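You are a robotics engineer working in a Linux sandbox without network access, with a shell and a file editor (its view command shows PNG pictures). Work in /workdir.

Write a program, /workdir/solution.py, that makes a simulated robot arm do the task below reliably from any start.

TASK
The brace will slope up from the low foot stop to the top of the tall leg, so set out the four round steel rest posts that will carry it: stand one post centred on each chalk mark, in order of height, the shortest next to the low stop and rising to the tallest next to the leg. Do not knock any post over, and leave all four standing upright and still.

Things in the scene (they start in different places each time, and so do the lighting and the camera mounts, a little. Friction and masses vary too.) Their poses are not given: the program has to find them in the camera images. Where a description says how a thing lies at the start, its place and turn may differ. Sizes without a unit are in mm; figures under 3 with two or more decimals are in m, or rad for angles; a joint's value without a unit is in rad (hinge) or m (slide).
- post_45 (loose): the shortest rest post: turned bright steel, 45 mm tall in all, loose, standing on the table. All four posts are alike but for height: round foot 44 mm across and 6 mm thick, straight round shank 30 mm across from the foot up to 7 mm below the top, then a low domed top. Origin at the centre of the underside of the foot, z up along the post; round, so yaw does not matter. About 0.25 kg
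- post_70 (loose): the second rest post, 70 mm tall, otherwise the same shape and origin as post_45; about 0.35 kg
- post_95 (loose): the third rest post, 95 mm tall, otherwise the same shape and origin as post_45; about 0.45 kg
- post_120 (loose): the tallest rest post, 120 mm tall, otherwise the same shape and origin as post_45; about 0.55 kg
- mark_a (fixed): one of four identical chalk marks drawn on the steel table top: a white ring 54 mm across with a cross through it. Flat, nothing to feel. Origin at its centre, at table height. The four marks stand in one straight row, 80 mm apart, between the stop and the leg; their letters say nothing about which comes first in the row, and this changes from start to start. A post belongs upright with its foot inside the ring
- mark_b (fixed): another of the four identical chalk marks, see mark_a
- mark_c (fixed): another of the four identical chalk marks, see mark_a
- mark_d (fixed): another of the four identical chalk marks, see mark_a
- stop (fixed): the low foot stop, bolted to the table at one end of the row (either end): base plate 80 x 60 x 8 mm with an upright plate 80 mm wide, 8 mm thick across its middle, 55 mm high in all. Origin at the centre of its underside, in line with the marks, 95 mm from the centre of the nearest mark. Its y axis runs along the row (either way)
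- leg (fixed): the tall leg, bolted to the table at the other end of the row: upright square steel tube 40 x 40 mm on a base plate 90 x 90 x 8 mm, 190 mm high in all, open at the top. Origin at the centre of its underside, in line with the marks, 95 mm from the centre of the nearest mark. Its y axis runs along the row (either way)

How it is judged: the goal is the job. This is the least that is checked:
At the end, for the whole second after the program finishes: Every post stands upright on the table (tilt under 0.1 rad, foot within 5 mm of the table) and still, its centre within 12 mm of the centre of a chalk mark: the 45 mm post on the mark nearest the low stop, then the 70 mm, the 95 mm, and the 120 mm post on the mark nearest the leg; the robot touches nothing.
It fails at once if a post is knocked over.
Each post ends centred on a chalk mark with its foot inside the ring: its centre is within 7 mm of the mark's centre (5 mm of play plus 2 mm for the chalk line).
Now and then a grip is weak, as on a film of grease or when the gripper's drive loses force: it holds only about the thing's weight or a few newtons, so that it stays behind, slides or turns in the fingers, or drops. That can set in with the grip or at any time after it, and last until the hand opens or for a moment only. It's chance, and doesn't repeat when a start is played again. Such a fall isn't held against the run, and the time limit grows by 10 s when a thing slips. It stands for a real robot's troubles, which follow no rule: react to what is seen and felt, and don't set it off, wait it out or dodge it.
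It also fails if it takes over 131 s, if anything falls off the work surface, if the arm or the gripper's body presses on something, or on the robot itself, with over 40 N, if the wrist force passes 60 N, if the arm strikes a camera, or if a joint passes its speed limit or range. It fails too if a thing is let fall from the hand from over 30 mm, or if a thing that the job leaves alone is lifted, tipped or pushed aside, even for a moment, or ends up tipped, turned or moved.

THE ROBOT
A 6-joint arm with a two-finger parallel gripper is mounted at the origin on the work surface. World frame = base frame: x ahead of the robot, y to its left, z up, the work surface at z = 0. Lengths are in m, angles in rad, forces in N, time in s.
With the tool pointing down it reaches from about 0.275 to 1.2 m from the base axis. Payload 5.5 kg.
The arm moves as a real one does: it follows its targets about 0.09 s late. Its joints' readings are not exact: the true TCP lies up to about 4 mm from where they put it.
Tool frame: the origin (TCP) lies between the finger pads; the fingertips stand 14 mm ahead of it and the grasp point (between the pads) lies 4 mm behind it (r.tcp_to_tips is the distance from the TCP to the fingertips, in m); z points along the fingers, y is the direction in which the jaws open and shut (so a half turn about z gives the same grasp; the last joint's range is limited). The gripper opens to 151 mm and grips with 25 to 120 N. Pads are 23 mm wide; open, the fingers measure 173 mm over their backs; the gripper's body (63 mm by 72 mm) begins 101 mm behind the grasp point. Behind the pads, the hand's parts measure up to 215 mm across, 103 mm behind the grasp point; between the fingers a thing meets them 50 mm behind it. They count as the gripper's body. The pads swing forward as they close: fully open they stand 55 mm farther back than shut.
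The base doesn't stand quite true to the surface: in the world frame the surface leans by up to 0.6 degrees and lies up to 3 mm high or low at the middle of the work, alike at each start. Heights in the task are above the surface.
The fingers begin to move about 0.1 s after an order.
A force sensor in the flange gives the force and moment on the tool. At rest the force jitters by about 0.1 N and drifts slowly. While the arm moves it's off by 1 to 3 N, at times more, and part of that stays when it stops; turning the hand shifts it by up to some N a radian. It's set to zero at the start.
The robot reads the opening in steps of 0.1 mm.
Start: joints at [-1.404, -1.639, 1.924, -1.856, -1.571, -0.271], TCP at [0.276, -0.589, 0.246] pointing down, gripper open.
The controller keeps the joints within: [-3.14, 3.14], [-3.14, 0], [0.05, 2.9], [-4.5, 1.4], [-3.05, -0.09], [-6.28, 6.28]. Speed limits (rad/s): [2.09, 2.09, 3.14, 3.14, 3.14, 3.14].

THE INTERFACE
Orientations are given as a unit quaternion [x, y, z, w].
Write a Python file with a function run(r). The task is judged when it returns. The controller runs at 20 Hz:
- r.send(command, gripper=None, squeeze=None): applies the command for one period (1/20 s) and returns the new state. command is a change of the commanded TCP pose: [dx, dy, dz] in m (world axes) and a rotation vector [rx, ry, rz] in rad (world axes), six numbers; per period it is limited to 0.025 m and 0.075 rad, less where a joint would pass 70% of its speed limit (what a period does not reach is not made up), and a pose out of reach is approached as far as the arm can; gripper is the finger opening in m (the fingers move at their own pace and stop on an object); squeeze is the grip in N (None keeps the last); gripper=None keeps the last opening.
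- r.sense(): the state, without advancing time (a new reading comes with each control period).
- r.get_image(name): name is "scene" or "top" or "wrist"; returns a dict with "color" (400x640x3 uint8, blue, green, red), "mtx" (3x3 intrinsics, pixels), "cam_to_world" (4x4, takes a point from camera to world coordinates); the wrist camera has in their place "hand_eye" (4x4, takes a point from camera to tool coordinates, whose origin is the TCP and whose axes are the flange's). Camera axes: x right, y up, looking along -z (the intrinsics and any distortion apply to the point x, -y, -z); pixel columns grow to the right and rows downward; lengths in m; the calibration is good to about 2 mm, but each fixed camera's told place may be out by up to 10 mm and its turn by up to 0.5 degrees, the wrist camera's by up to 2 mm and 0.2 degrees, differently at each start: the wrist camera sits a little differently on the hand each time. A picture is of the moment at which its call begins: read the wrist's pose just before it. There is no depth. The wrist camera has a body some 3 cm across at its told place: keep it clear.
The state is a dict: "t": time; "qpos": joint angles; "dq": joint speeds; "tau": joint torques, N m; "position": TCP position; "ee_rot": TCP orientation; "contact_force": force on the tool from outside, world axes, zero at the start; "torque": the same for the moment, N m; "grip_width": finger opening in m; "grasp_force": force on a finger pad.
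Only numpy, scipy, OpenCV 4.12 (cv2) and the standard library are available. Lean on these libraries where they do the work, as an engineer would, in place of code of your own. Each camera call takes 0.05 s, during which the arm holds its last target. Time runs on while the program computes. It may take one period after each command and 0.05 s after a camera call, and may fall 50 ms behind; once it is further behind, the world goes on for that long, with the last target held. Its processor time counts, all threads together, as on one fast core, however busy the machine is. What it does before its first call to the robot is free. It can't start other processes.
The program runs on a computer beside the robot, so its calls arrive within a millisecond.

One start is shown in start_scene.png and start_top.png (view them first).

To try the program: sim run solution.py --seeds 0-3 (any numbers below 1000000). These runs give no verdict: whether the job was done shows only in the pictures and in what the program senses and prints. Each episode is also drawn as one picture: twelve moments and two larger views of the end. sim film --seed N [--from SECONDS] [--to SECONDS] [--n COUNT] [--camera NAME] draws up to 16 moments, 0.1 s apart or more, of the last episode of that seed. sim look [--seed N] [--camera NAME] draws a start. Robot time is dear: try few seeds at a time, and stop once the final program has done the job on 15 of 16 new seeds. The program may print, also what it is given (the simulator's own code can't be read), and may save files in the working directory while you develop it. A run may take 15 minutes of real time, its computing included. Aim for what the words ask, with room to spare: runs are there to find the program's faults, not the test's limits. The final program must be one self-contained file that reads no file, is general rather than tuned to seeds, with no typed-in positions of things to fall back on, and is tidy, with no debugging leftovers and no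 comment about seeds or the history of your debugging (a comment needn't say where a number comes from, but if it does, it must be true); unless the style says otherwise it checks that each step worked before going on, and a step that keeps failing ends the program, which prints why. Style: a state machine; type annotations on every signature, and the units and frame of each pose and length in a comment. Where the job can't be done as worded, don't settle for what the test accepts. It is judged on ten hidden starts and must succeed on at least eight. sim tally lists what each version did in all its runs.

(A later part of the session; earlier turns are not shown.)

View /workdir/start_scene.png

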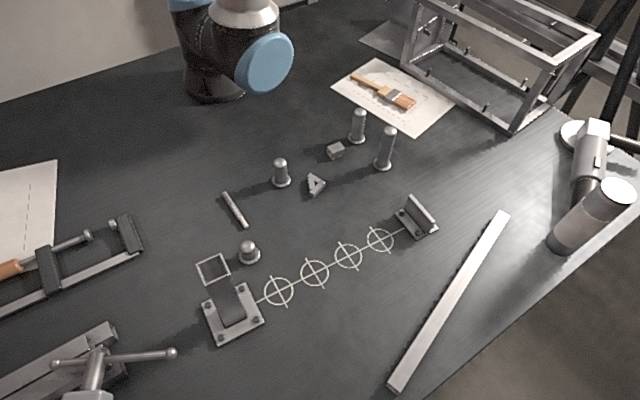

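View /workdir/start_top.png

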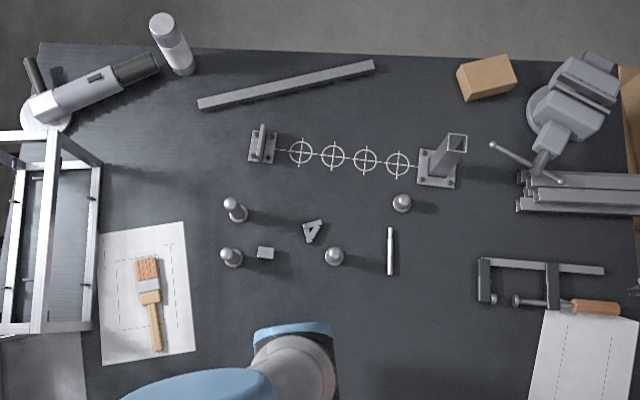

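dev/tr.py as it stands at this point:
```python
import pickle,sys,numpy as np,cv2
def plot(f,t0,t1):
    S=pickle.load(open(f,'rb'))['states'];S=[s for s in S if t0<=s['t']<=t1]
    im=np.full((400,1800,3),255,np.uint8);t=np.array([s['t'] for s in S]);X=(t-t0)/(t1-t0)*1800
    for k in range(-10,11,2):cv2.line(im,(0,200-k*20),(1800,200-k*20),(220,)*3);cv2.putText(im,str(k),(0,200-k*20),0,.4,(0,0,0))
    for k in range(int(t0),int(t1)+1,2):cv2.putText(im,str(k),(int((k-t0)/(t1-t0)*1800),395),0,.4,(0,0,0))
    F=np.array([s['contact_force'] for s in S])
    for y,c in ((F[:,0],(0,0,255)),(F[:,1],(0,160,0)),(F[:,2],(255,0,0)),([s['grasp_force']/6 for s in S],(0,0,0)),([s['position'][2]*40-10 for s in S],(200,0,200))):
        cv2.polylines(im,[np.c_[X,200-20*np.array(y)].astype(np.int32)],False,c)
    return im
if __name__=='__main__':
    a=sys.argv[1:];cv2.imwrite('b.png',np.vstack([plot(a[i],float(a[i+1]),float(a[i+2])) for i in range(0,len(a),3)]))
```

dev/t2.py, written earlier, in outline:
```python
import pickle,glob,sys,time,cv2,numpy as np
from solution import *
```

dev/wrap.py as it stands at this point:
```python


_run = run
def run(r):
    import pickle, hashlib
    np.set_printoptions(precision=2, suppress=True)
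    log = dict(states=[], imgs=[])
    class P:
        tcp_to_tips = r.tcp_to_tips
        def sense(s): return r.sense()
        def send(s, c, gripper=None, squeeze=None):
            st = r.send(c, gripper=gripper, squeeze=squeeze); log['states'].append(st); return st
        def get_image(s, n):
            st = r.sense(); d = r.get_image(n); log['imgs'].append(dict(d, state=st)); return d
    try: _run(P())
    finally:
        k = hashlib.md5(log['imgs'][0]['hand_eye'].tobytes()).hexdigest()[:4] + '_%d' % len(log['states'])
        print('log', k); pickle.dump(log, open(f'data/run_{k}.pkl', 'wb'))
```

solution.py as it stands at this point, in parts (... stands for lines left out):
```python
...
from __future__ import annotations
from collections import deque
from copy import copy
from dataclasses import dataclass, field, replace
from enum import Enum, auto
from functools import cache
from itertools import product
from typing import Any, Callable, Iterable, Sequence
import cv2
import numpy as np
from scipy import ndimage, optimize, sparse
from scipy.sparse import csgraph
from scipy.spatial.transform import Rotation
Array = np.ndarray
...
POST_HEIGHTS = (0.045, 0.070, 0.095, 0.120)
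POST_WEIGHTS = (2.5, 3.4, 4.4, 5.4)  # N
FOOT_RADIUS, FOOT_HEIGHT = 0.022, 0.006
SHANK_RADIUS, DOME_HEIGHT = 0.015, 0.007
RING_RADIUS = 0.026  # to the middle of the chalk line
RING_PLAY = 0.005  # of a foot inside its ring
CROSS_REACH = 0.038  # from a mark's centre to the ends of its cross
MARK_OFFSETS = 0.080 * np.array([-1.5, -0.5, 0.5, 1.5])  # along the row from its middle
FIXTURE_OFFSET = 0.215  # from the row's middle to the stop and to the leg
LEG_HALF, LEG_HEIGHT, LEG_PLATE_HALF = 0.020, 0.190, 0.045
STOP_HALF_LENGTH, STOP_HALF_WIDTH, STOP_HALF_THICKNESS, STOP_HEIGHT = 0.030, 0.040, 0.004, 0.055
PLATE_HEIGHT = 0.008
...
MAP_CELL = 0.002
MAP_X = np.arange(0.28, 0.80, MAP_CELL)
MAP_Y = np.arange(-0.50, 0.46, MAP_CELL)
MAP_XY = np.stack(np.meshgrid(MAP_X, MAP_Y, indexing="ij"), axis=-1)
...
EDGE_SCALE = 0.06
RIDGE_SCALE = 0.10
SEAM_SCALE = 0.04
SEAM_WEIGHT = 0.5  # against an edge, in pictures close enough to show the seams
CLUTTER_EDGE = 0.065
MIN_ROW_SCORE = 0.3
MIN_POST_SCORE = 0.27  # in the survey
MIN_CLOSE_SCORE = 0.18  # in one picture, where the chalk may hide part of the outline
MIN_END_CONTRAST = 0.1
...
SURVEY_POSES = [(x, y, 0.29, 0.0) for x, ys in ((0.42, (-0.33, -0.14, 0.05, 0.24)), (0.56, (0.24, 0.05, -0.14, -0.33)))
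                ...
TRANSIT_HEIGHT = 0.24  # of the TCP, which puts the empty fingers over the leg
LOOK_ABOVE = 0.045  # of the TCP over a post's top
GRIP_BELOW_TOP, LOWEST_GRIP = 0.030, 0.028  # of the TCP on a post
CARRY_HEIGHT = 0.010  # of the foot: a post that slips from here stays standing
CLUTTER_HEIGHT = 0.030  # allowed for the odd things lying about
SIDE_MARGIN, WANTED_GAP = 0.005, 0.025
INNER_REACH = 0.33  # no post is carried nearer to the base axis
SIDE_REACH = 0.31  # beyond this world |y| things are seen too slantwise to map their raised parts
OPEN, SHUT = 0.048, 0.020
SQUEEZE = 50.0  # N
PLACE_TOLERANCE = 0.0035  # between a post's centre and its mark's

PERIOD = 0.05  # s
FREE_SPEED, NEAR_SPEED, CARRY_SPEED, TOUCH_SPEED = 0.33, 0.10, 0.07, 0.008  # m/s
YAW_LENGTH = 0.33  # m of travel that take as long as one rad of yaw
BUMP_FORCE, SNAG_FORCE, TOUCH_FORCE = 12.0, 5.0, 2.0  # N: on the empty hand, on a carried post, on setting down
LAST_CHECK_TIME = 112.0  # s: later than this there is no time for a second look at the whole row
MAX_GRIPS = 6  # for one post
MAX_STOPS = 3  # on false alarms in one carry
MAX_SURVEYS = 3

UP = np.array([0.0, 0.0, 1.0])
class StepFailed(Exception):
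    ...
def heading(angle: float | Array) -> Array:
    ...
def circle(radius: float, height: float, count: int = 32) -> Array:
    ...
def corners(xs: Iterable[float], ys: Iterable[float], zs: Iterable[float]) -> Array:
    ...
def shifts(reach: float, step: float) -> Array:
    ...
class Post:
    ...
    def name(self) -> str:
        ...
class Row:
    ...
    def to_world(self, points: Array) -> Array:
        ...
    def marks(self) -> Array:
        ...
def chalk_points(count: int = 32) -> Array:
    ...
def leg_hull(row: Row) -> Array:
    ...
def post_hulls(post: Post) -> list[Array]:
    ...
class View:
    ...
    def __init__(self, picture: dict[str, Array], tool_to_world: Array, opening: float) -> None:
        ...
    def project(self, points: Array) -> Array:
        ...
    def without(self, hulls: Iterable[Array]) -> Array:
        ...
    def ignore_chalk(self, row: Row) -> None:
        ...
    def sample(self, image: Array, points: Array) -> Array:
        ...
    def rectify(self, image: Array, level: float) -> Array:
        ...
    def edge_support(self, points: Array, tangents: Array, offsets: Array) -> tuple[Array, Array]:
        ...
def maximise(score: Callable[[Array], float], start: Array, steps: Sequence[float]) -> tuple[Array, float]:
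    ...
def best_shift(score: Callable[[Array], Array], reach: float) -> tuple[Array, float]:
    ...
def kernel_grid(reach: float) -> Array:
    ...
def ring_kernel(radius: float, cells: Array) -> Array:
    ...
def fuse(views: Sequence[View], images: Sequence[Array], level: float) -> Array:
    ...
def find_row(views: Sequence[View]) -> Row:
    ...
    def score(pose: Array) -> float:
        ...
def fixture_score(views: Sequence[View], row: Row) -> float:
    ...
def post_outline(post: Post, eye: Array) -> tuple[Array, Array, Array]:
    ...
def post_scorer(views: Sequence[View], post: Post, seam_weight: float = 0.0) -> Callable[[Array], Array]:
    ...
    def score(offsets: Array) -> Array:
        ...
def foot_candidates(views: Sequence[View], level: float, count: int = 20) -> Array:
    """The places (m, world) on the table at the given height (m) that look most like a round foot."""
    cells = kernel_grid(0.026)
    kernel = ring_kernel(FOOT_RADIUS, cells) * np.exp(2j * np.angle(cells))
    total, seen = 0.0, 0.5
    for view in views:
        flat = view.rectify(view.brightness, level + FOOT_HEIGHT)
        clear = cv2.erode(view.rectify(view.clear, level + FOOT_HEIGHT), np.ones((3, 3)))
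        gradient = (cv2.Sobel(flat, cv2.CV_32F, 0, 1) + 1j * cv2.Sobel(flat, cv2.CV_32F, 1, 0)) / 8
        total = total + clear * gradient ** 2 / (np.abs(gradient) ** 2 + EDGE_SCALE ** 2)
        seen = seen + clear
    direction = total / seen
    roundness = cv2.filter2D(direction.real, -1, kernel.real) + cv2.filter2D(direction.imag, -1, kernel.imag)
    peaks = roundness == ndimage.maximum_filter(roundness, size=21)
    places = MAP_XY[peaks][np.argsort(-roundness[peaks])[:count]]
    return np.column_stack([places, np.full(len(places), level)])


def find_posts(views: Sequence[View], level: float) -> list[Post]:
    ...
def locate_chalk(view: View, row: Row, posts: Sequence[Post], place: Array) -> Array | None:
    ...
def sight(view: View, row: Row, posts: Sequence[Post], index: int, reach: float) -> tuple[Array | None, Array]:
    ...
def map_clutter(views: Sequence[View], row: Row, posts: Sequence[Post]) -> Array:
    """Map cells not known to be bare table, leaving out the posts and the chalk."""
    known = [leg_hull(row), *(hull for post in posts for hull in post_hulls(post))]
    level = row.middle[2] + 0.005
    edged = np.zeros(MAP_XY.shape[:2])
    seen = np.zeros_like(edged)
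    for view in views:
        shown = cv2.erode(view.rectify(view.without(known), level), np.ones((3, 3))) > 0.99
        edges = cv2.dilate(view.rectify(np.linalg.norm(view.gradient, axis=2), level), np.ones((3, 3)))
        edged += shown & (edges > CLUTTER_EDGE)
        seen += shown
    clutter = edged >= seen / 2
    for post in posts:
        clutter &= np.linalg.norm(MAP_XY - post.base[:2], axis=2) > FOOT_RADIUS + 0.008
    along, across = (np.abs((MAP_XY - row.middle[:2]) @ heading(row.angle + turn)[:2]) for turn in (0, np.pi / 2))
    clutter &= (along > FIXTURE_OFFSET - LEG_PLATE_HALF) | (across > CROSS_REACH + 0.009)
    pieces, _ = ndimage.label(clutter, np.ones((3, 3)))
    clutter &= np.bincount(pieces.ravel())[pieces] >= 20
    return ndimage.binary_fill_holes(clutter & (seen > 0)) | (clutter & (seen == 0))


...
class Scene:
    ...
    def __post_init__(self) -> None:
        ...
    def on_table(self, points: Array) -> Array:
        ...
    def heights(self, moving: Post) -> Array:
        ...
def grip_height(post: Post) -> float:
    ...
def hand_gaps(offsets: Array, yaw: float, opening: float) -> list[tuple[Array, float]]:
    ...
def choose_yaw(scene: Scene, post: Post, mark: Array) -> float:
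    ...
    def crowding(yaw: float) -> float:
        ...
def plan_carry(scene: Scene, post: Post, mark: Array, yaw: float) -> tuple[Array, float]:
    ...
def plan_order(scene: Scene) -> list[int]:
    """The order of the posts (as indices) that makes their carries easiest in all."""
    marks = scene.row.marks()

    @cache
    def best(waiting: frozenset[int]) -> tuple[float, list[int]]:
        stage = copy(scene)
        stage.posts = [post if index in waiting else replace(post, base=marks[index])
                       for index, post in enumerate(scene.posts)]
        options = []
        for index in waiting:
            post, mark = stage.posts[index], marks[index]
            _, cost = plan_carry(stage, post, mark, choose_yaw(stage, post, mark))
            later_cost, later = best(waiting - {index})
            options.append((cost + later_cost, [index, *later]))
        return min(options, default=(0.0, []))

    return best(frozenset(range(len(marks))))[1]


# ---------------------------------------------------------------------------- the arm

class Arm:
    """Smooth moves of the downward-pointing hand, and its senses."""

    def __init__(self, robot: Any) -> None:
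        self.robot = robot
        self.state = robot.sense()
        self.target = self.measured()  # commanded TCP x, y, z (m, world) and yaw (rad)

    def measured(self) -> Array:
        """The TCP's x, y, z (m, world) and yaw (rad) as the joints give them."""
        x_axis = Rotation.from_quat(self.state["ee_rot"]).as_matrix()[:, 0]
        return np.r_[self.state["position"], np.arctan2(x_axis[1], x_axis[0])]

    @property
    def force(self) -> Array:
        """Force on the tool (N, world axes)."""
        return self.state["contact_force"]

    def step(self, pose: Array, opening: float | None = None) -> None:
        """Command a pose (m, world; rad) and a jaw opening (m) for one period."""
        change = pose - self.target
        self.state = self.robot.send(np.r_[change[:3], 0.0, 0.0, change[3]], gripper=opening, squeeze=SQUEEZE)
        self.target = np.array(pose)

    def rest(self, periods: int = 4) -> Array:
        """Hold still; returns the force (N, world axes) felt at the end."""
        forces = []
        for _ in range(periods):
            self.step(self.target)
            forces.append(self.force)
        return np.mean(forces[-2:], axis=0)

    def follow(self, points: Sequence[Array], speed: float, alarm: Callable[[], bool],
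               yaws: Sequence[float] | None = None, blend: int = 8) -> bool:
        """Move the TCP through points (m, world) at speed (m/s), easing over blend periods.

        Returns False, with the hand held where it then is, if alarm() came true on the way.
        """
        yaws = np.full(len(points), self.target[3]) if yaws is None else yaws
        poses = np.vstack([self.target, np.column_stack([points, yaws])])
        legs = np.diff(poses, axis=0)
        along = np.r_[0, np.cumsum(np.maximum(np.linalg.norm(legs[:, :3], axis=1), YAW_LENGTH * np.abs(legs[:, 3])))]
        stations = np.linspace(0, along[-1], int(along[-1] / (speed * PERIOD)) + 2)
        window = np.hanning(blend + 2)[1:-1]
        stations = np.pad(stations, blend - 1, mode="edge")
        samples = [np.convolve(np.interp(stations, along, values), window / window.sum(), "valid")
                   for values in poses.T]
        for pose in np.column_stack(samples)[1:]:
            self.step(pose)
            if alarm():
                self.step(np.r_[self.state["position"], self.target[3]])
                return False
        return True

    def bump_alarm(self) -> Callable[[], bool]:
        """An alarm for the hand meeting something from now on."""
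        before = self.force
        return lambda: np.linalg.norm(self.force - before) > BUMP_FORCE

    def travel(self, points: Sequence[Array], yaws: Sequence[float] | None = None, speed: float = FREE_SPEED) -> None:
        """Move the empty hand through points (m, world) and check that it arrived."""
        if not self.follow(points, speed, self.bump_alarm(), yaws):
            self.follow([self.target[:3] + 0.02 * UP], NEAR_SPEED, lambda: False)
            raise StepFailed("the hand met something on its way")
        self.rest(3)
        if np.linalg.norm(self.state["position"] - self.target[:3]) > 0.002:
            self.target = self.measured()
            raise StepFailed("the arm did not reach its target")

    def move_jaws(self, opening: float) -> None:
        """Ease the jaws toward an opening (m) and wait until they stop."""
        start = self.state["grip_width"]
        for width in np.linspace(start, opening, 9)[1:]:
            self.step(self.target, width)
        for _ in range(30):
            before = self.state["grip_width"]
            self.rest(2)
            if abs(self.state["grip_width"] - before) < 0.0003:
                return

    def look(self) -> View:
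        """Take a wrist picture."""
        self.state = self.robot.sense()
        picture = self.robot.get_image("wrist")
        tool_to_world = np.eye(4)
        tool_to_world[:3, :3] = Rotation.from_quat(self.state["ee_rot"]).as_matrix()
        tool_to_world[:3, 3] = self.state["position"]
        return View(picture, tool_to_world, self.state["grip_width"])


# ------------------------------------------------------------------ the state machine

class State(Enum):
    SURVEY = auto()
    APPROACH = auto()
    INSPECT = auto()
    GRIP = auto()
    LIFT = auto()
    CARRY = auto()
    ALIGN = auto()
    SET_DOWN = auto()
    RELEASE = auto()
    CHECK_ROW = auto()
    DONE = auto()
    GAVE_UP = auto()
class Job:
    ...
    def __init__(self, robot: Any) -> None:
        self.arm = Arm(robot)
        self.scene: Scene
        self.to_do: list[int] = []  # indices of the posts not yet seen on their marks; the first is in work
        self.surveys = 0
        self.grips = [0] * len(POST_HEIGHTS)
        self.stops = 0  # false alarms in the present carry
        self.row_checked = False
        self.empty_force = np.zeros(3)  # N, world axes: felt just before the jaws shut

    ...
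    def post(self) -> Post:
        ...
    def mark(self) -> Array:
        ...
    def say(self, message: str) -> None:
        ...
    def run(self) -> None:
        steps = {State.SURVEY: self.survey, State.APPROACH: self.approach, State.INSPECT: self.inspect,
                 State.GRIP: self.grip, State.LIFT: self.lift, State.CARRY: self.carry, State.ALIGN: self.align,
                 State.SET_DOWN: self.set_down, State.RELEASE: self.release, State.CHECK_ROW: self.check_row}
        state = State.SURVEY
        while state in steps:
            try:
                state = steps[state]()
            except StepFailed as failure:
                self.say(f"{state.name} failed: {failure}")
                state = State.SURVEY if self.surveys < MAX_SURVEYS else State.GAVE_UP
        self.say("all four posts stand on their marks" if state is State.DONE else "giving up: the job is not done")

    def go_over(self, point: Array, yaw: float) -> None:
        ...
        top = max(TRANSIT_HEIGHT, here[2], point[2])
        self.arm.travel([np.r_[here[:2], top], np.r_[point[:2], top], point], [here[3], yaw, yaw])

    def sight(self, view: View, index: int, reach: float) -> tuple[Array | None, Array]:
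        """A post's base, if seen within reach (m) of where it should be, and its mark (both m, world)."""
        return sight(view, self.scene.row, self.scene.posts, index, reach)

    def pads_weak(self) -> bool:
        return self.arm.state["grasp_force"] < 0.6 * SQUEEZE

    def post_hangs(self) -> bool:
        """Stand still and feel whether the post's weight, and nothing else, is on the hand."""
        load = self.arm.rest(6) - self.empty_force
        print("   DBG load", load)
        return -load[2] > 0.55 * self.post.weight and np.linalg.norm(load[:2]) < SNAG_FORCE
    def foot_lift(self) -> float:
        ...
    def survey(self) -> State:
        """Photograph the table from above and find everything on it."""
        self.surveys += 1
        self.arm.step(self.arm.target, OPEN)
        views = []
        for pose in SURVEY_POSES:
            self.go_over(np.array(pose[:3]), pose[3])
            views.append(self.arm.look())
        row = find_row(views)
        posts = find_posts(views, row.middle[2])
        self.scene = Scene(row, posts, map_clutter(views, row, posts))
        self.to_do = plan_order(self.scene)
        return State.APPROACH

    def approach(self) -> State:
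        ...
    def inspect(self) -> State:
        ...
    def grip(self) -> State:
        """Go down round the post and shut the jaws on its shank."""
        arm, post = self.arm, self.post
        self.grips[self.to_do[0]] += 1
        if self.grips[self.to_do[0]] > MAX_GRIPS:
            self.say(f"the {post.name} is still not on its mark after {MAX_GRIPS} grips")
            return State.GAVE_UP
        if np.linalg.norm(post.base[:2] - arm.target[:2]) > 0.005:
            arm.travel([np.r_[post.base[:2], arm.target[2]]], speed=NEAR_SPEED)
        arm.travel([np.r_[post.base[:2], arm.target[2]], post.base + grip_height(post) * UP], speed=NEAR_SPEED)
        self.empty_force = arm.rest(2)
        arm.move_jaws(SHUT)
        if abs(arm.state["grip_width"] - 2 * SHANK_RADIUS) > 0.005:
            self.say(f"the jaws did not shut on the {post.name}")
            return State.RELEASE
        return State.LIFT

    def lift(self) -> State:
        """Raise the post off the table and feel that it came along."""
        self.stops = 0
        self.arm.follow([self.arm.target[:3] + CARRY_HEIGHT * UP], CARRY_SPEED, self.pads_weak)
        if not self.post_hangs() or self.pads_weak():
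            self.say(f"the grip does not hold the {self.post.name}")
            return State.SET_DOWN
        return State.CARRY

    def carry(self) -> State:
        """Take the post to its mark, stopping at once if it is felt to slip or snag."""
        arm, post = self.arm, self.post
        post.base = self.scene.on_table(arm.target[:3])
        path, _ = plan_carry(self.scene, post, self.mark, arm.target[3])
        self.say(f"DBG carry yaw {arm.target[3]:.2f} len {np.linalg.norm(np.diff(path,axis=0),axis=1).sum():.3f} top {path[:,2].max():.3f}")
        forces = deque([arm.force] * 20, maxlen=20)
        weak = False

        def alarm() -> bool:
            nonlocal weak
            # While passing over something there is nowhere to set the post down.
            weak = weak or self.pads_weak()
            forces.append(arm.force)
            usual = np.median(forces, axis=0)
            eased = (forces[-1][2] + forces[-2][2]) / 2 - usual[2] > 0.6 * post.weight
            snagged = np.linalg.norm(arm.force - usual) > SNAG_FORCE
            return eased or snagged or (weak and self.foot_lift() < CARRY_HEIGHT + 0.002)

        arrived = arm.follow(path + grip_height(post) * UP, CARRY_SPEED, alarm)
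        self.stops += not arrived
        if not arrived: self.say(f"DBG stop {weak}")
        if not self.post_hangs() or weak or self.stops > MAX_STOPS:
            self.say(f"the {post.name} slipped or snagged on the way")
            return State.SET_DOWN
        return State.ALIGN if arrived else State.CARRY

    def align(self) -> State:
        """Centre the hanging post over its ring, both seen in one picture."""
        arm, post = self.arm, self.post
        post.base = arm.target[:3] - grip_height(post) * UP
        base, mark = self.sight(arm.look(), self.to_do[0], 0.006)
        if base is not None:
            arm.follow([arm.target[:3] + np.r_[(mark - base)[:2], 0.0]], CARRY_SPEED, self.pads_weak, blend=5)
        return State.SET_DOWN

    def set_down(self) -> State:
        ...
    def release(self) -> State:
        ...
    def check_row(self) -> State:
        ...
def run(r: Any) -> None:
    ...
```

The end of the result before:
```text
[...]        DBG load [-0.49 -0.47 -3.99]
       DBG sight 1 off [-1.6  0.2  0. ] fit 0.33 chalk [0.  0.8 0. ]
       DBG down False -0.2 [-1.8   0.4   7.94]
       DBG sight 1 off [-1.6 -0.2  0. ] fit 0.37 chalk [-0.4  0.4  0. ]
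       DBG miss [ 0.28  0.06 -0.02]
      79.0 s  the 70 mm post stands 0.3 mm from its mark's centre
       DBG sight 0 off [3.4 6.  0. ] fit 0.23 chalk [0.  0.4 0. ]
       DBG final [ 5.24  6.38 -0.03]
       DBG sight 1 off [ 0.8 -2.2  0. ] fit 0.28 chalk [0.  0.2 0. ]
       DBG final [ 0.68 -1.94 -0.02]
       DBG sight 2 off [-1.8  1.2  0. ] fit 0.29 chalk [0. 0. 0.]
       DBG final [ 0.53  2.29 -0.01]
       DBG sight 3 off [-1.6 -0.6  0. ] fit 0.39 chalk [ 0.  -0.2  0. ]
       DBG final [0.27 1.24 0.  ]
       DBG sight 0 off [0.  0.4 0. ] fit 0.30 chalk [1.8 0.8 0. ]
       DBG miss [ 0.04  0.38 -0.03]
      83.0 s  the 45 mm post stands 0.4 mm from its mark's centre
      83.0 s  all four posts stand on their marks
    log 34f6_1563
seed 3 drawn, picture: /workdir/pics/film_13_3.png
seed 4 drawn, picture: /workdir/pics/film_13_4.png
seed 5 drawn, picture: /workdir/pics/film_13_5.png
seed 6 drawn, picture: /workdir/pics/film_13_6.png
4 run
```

```bash
cd /workdir; python3 dev/tr.py data/run_bb1e* 30 42 data/run_bb1e* 59 71; cat > dev/fin.py <<'E'
from t2 import *
I=[]
for f in sys.argv[1:]:
    L=pickle.load(open(f,'rb'))['imgs'][8:];d=[d for d in L if d['state']['position'][2]>.22]
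    if d:I.append(cv2.resize(d[-1]['color'][95:215,170:500],None,fx=2.8,fy=2.8,interpolation=2))
sheet(I,'a.png',2)
E
python3 dev/fin.py data/run_*
```

View /workdir/a.png

View /workdir/b.png

View /workdir/pics/film_13_5.png

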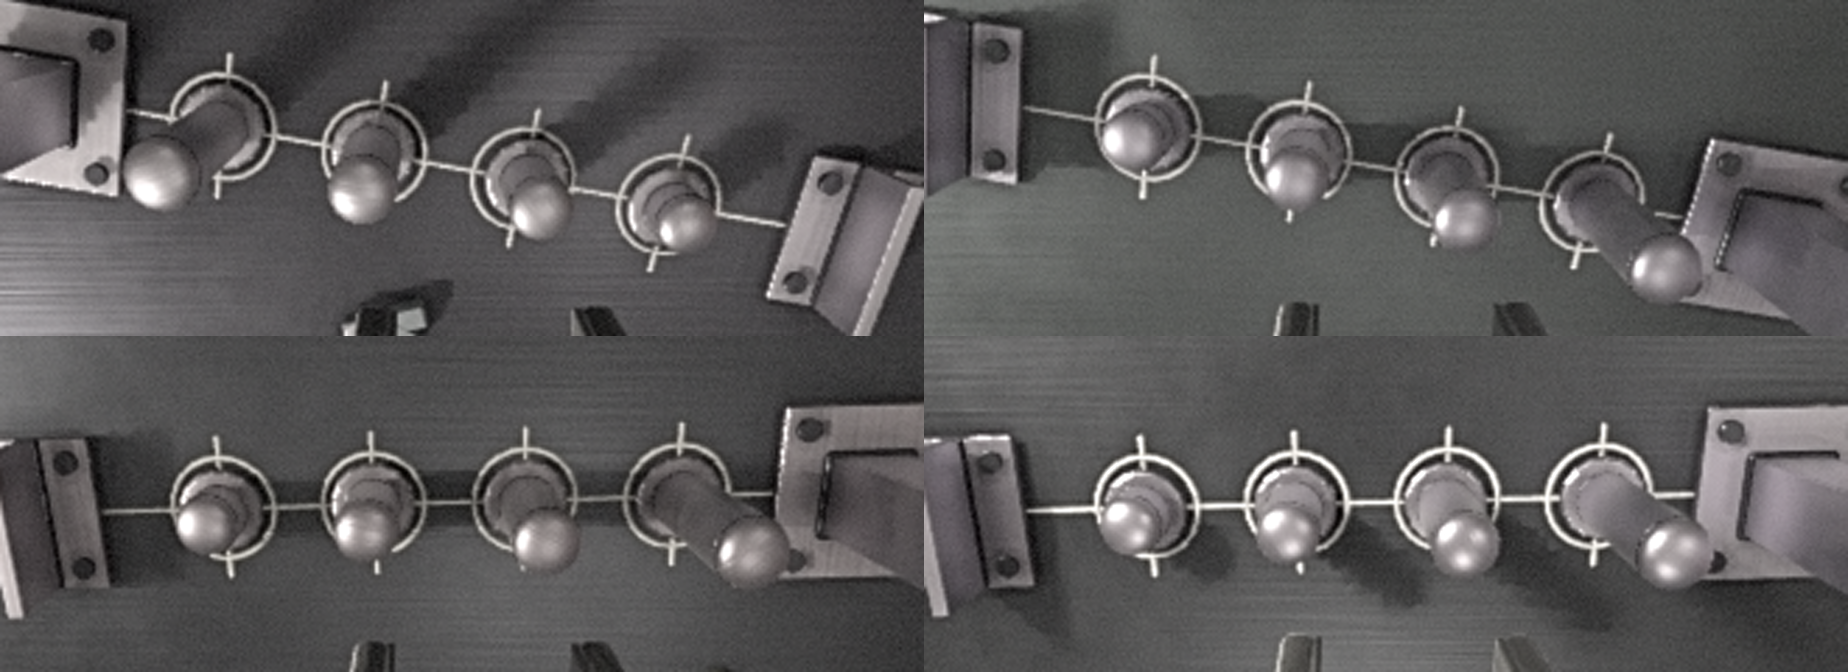

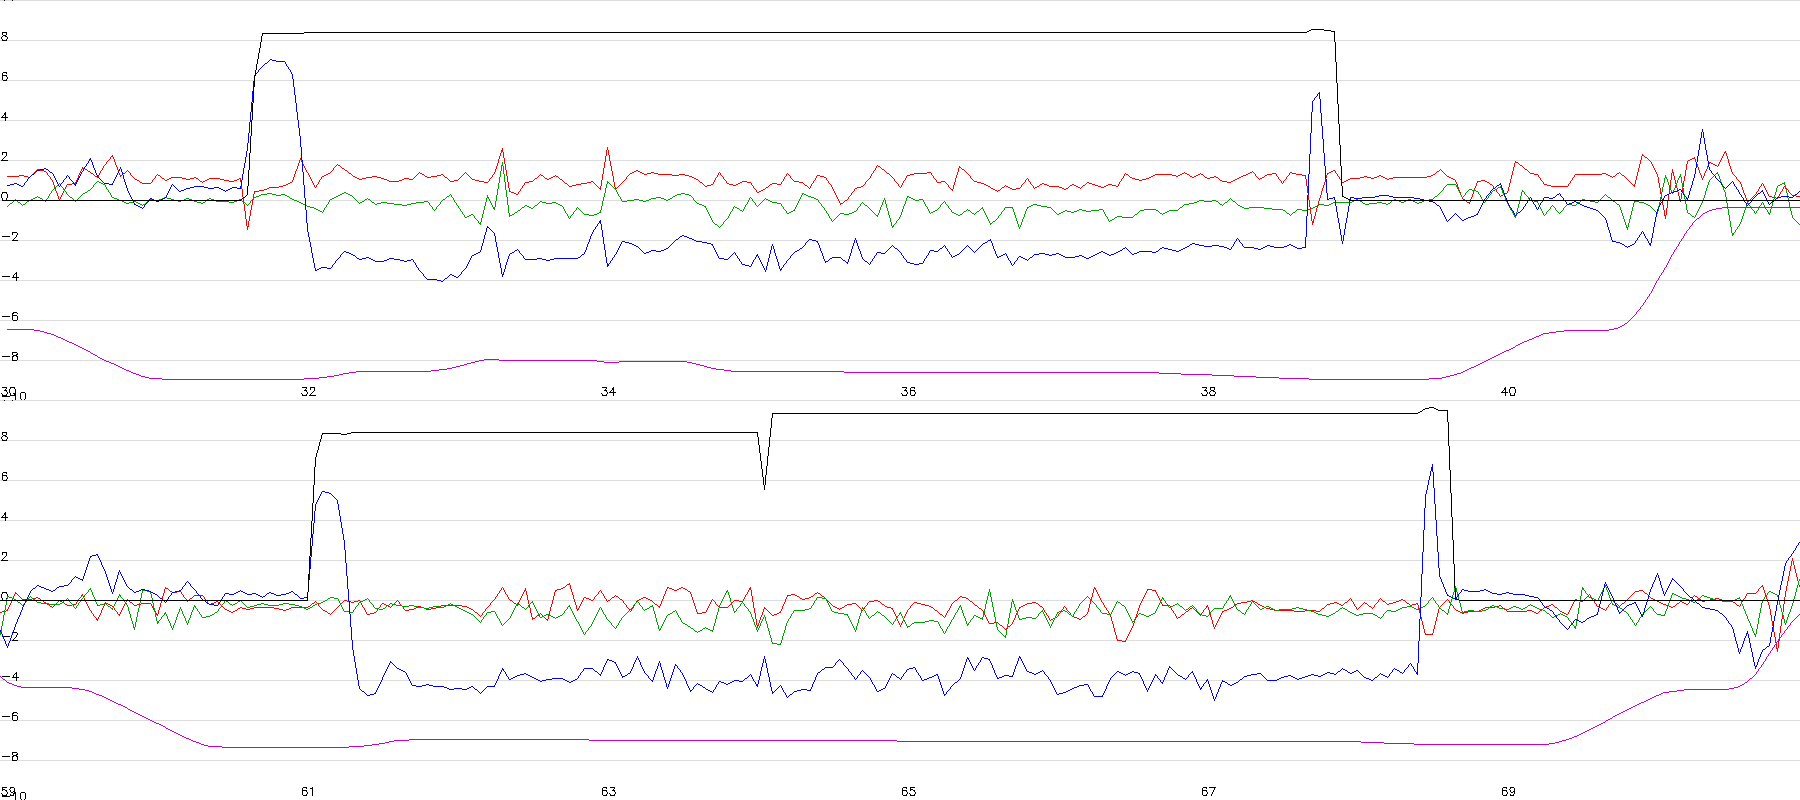

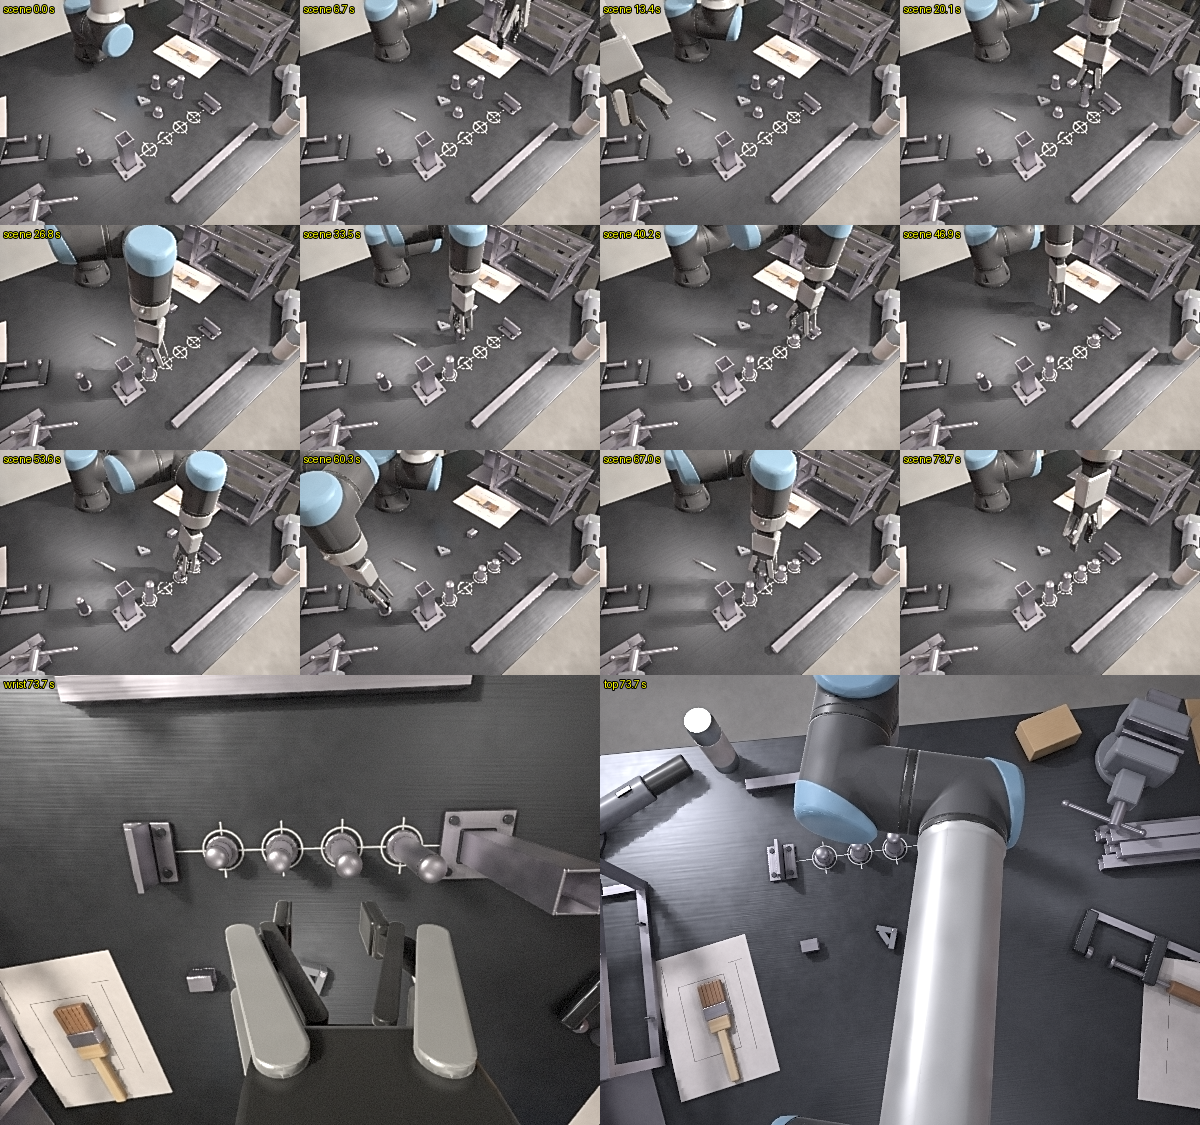

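```bash
cd /workdir; python3 - <<'E'
def rep(a,b):
    global s
    assert a in s,a
    s=s.replace(a,b)
s=open('dev/part1.py').read()
rep("YAW_LENGTH =","SINK_SPEED = 0.02  # m/s: the fastest a carried post comes down, in case it has slid in the fingers\nYAW_LENGTH =")
rep("SQUEEZE = 50.0  # N","SQUEEZE, SQUEEZE_PLAY = 50.0, 4.0  # N: the pad force, and how far it strays in a sound grip")
open('dev/part1.py','w').write(s)
s=open('dev/part2.py').read()
rep("blend: int = 8) -> bool:","blend: int = 8, sink: float = np.inf) -> bool:")
rep('''at speed (m/s), easing over blend periods.

''','''at speed (m/s), easing over blend periods.

        The hand takes the yaws (rad) on the way and comes down no faster than sink (m/s).
''')
rep('''        along = np.r_[0, np.cumsum(np.maximum(np.linalg.norm(legs[:, :3], axis=1), YAW_LENGTH * np.abs(legs[:, 3])))]
''','''        lengths = [np.linalg.norm(legs[:, :3], axis=1), YAW_LENGTH * np.abs(legs[:, 3]), -legs[:, 2] * speed / sink]
        along = np.r_[0, np.cumsum(np.max(lengths, axis=0))]
''')
rep('''    def pads_weak(self) -> bool:
        return self.arm.state["grasp_force"] < 0.6 * SQUEEZE
''','''    def grip_falters(self) -> bool:
        """Whether the pad force has left its set value at any time since the jaws shut."""
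        self.faltered |= abs(self.arm.state["grasp_force"] - SQUEEZE) > SQUEEZE_PLAY
        return self.faltered
''')
s=s.replace("self.pads_weak","self.grip_falters")
rep("        self.row_checked = False\n","        self.faltered = False\n        self.row_checked = False\n")
rep("        self.stops = 0\n        self.arm.follow","        self.stops, self.faltered = 0, False\n        self.arm.follow")
rep("        arm.move_jaws(SHUT)\n","        arm.move_jaws(SHUT)\n        arm.rest(2)\n")
a=s.index("    def carry(self)");b=s.index("    def align(self)")
s=s[:a]+'''    def route(self) -> Array:
        """The TCP's path (m, world) that takes the held post from here to its mark."""
        self.post.base = self.scene.on_table(self.arm.target[:3])
        path, _ = plan_carry(self.scene, self.post, self.mark, self.arm.target[3])
        self.say(f"DBG carry yaw {self.arm.target[3]:.2f} len {np.linalg.norm(np.diff(path,axis=0),axis=1).sum():.3f} top {path[:,2].max():.3f}")
        return path + grip_height(self.post) * UP

    def load_alarm(self) -> Callable[[], bool]:
        """An alarm for the held post's weight leaving the hand, or the post catching on something."""
        forces = deque([self.arm.force] * 20, maxlen=20)

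        def alarm() -> bool:
            forces.append(self.arm.force)
            usual = np.median(forces, axis=0)
            eased = (forces[-1][2] + forces[-2][2]) / 2 - usual[2] > 0.7 * self.post.weight
            return eased or np.linalg.norm(forces[-1] - usual) > SNAG_FORCE

        return alarm

    def carry(self) -> State:
        """Take the post to its mark, stopping at once if it is felt to slip or snag."""
        load_changed = self.load_alarm()
        arrived = self.arm.follow(self.route(), CARRY_SPEED, lambda: load_changed() or self.grip_falters(),
                                  sink=SINK_SPEED)
        self.stops += not arrived
        if not arrived: self.say(f"DBG stop {self.faltered}")
        hangs = self.post_hangs()
        if hangs and not self.grip_falters() and self.stops <= MAX_STOPS:
            return State.ALIGN if arrived else State.CARRY
        self.say(f"the {self.post.name} slipped or snagged on the way")
        return State.CLEAR if hangs else State.SET_DOWN

    def clear(self) -> State:
        """If a badly held post hangs over something, take it on to bare table without coming down."""
        path = self.route()
        low = path[:, 2] - self.scene.on_table(path)[:, 2] < grip_height(self.post) + CARRY_HEIGHT + 0.001
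        if not low[0]:
            path = path[:np.argmax(low) + 1]
            path[:, 2] = np.maximum.accumulate(np.maximum(path[:, 2], self.arm.target[2]))
            self.arm.follow(path, CARRY_SPEED, self.load_alarm())
        return State.SET_DOWN

'''+s[b:]
rep("    ALIGN = auto()","    CLEAR = auto()\n    ALIGN = auto()")
rep("State.CARRY: self.carry, State.ALIGN: self.align,\n                 State.SET_DOWN: self.set_down, State.RELEASE: self.release, ","State.CARRY: self.carry, State.CLEAR: self.clear,\n                 State.ALIGN: self.align, State.SET_DOWN: self.set_down, State.RELEASE: self.release,\n                 ")
rep("        posts = find_posts(views","        for view in views:\n            view.ignore_chalk(row)\n        posts = find_posts(views")
open('dev/part2.py','w').write(s)
E
cat dev/part1.py dev/part2.py > solution.py; cat solution.py dev/wrap.py > dev/logged.py
sed 's/    try: _run(P())/    try: _run(P()); print("AGAIN"); _run(P())/' dev/logged.py > dev/twice.py
mv data/run* data/old
sim run dev/twice.py --seeds 1 | grep -v "DBG \(load\|final\)"; sim run dev/logged.py --seeds 10-15 > o.txt; grep -v "DBG \(load\|final\|sight\|miss\|down False -\?[01]\.\)" o.txt; grep -o "fit 0...." o.txt | sort | head -8
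```

```text
seed 1: ran (116.15 s, 4.95 s of it while the program computed)
  peaks (forces smoothed over 0.04 s; joint_speed as a share of its limit): {'wrist_N': 10.6, 'joint_speed': 0.45}
  printed:
       DBG sight 0 off [ 0.4 -2.   0. ] fit 0.43 chalk [ 0.6 -1.8  0. ]
      18.9 s  DBG carry yaw 1.31 len 0.122 top 0.009
       DBG sight 0 off [0.2 0.  0. ] fit 0.36 chalk [ 0.8 -0.6  0. ]
       DBG down False 0.8 [-1.46  0.92  8.49]
       DBG sight 0 off [-1.2 -0.2  0. ] fit 0.31 chalk [ 0.6 -0.8  0. ]
       DBG miss [-1.31  0.03  0.45]
      24.6 s  the 45 mm post stands 1.3 mm from its mark's centre
       DBG sight 3 off [0.6 1.4 0. ] fit 0.49 chalk None
      31.1 s  DBG carry yaw -1.05 len 0.728 top 0.012
       DBG sight 3 off [0.6 0.4 0. ] fit 0.38 chalk [1.6 1.6 0. ]
       DBG down False 1.8 [-2.82 -0.87  7.53]
       DBG sight 3 off [0.6 0.2 0. ] fit 0.34 chalk [1.4 1.4 0. ]
       DBG miss [ 0.08 -0.01 -0.29]
      45.5 s  the 120 mm post stands 0.1 mm from its mark's centre
       DBG sight 2 off [0.4 1.4 0. ] fit 0.43 chalk None
      50.2 s  the grip does not hold the 95 mm post
       DBG down True -3.5 [0.42 0.3  0.89]
       DBG sight 2 off [0.8 0.2 0. ] fit 0.43 chalk None
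      55.5 s  the grip does not hold the 95 mm post
       DBG down False 3.8 [-1.29  1.43  6.82]
       DBG sight 2 off [0.2 1.  0. ] fit 0.45 chalk None
      60.9 s  DBG carry yaw -1.05 len 0.280 top 0.010
       DBG sight 2 off [ 0.  -0.4  0. ] fit 0.36 chalk [1.6 1.2 0. ]
       DBG down False 1.2 [-2.07  0.09  5.15]
       DBG sight 2 off [0.4 0.4 0. ] fit 0.31 chalk [1.2 1.2 0. ]
       DBG miss [ 0.43  0.8  -0.06]
      69.0 s  the 95 mm post stands 0.9 mm from its mark's centre
       DBG sight 1 off [ 0.8 -2.   0. ] fit 0.48 chalk [ 0.2 -1.4  0. ]
      75.2 s  DBG carry yaw 1.05 len 0.147 top 0.009
       DBG sight 1 off [0.  0.2 0. ] fit 0.40 chalk [ 0.8 -0.4  0. ]
       DBG down False 0.7 [-1.83  0.58  6.85]
       DBG sight 1 off [-0.2  0.2  0. ] fit 0.32 chalk [ 0.6 -0.6  0. ]
       DBG miss [-0.23  0.24  0.2 ]
      81.4 s  the 70 mm post stands 0.3 mm from its mark's centre
       DBG sight 0 off [2.6 0.2 0. ] fit 0.22 chalk [0.2 0.6 0. ]
       DBG sight 1 off [ 1.4 -0.6  0. ] fit 0.17 chalk [0.  0.2 0. ]
       DBG sight 2 off [-1.6 -1.4  0. ] fit 0.20 chalk [0. 0. 0.]
       DBG sight 3 off [-1.2  0.2  0. ] fit 0.34 chalk [ 0.  -0.2  0. ]
       DBG sight 1 off [1.2 3.6 0. ] fit 0.26 chalk [1.8 1.  0. ]
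       DBG miss [-0.23  2.24  0.2 ]
      85.4 s  the 70 mm post stands 2.3 mm from its mark's centre
      85.4 s  all four posts stand on their marks
    AGAIN
      95.8 s  SURVEY failed: the 45 mm post is not seen standing (best match 0.26)
     105.1 s  SURVEY failed: the 45 mm post is not seen standing (best match 0.25)
     114.4 s  SURVEY failed: the 45 mm post is not seen standing (best match 0.26)
     114.4 s  giving up: the job is not done
    log 8b80_2150
seed 1 drawn, picture: /workdir/pics/film_14_1.png
1 run
seed 10: ran (99.99 s, 3.94 s of it while the program computed)
  peaks (forces smoothed over 0.04 s; joint_speed as a share of its limit): {'wrist_N': 9.82, 'joint_speed': 0.41}
  printed:
      19.7 s  DBG carry yaw -1.05 len 0.468 top 0.033
       DBG down True -3.8 [ 0.61 -0.24 -4.34]
      32.2 s  the 70 mm post stands 0.7 mm from its mark's centre
      37.4 s  DBG carry yaw -1.57 len 0.366 top 0.034
       DBG down False -2.6 [-1.65  0.18  6.57]
      51.3 s  the grip does not hold the 45 mm post
       DBG down False 3.3 [-1.18  0.22  6.05]
      56.6 s  DBG carry yaw -1.57 len 0.001 top 0.007
      60.8 s  the 45 mm post stands 2.3 mm from its mark's centre
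      67.3 s  DBG carry yaw 0.79 len 0.227 top 0.038
      76.3 s  the 95 mm post stands 1.1 mm from its mark's centre
      81.0 s  the grip does not hold the 120 mm post
       DBG down False -2.2 [-0.32  0.15  1.55]
      86.2 s  DBG carry yaw 0.79 len 0.471 top 0.010
      97.0 s  the 120 mm post stands 0.3 mm from its mark's centre
      98.6 s  all four posts stand on their marks
    log 0593_1870
seed 11: ran (80.52 s, 3.92 s of it while the program computed)
  peaks (forces smoothed over 0.04 s; joint_speed as a share of its limit): {'wrist_N': 10.48, 'joint_speed': 0.43}
  printed:
      19.0 s  DBG carry yaw 1.31 len 0.246 top 0.010
      26.5 s  the 45 mm post stands 1.3 mm from its mark's centre
      32.2 s  DBG carry yaw 0.00 len 0.387 top 0.012
       DBG down False 2.3 [-1.53  0.53  3.65]
      41.6 s  the 95 mm post stands 0.2 mm from its mark's centre
      46.6 s  DBG carry yaw 1.05 len 0.502 top 0.011
       DBG down False -2.4 [-1.11  1.05  4.21]
      58.4 s  the 120 mm post stands 0.9 mm from its mark's centre
      65.0 s  DBG carry yaw -1.57 len 0.493 top 0.009
      76.6 s  the 70 mm post stands 1.2 mm from its mark's centre
      79.2 s  all four posts stand on their marks
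    log ae9f_1485
seed 12: ran (74.03 s, 4.28 s of it while the program computed)
  peaks (forces smoothed over 0.04 s; joint_speed as a share of its limit): {'wrist_N': 9.09, 'joint_speed': 0.41}
  printed:
      19.0 s  DBG carry yaw 0.79 len 0.117 top 0.010
      24.8 s  the 70 mm post stands 0.5 mm from its mark's centre
      31.1 s  DBG carry yaw -1.31 len 0.460 top 0.023
      42.5 s  the 45 mm post stands 2.1 mm from its mark's centre
      47.2 s  DBG carry yaw -0.79 len 0.236 top 0.011
      54.9 s  the 95 mm post stands 0.6 mm from its mark's centre
      59.7 s  DBG carry yaw -1.05 len 0.488 top 0.012
      70.8 s  the 120 mm post stands 1.4 mm from its mark's centre
      72.7 s  all four posts stand on their marks
    log 973a_1348
seed 13: ran (76.11 s, 4.01 s of it while the program computed)
  peaks (forces smoothed over 0.04 s; joint_speed as a share of its limit): {'wrist_N': 10.75, 'joint_speed': 0.37}
  printed:
      18.8 s  DBG carry yaw -1.05 len 0.522 top 0.029
       DBG down False 2.4 [-1.18  0.02  4.46]
      30.7 s  the 45 mm post stands 2.4 mm from its mark's centre
      35.6 s  DBG carry yaw -1.05 len 0.073 top 0.008
      40.8 s  the 120 mm post stands 1.7 mm from its mark's centre
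      45.8 s  DBG carry yaw -0.79 len 0.315 top 0.011
      54.4 s  the 95 mm post stands 1.0 mm from its mark's centre
      60.6 s  DBG carry yaw 1.31 len 0.531 top 0.010
      72.5 s  the 70 mm post stands 1.6 mm from its mark's centre
      74.8 s  all four posts stand on their marks
    log 2fc4_1395
seed 14: ran (80.68 s, 3.52 s of it while the program computed)
  peaks (forces smoothed over 0.04 s; joint_speed as a share of its limit): {'wrist_N': 11.07, 'joint_speed': 0.42}
  printed:
      19.6 s  DBG carry yaw -1.31 len 0.682 top 0.037
      35.5 s  the 45 mm post stands 1.7 mm from its mark's centre
      40.1 s  DBG carry yaw -1.05 len 0.263 top 0.010
      48.0 s  the 120 mm post stands 0.4 mm from its mark's centre
      53.1 s  DBG carry yaw -0.79 len 0.523 top 0.012
      64.7 s  the 95 mm post stands 1.1 mm from its mark's centre
      70.6 s  DBG carry yaw 1.05 len 0.172 top 0.010
      77.3 s  the 70 mm post stands 0.8 mm from its mark's centre
      79.3 s  all four posts stand on their marks
    log 6515_1496
seed 15: ran (97.55 s, 3.6 s of it while the program computed)
  peaks (forces smoothed over 0.04 s; joint_speed as a share of its limit): {'wrist_N': 9.41, 'joint_speed': 0.44}
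  printed:
      19.1 s  DBG carry yaw -1.31 len 0.616 top 0.011
       DBG down False -2.0 [-1.47  0.69  8.54]
      32.4 s  the 45 mm post stands 0.2 mm from its mark's centre
      37.5 s  DBG carry yaw -1.05 len 0.595 top 0.012
       DBG down False 2.4 [-1.1   0.06  4.42]
      49.9 s  the 120 mm post stands 1.3 mm from its mark's centre
      56.3 s  DBG carry yaw 1.31 len 0.230 top 0.010
      63.9 s  the 70 mm post stands 0.2 mm from its mark's centre
      70.1 s  the grip does not hold the 95 mm post
       DBG down False 3.7 [-1.17  1.27  6.92]
      75.3 s  the grip does not hold the 95 mm post
      80.3 s  DBG carry yaw -0.79 len 0.544 top 0.011
      92.2 s  the 95 mm post stands 1.3 mm from its mark's centre
      96.2 s  the 45 mm post stands 0.7 mm from its mark's centre
      96.2 s  all four posts stand on their marks
    log 5547_1829
seed 10 drawn, picture: /workdir/pics/film_20_10.png
seed 11 drawn, picture: /workdir/pics/film_20_11.png
seed 12 drawn, picture: /workdir/pics/film_20_12.png
seed 13 drawn, picture: /workdir/pics/film_20_13.png
seed 14 drawn, picture: /workdir/pics/film_20_14.png
seed 15 drawn, picture: /workdir/pics/film_20_15.png
6 run
fit 0.22 
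fit 0.23 
fit 0.23 
fit 0.23 
fit 0.23 
fit 0.24 
fit 0.25 
fit 0.25
```

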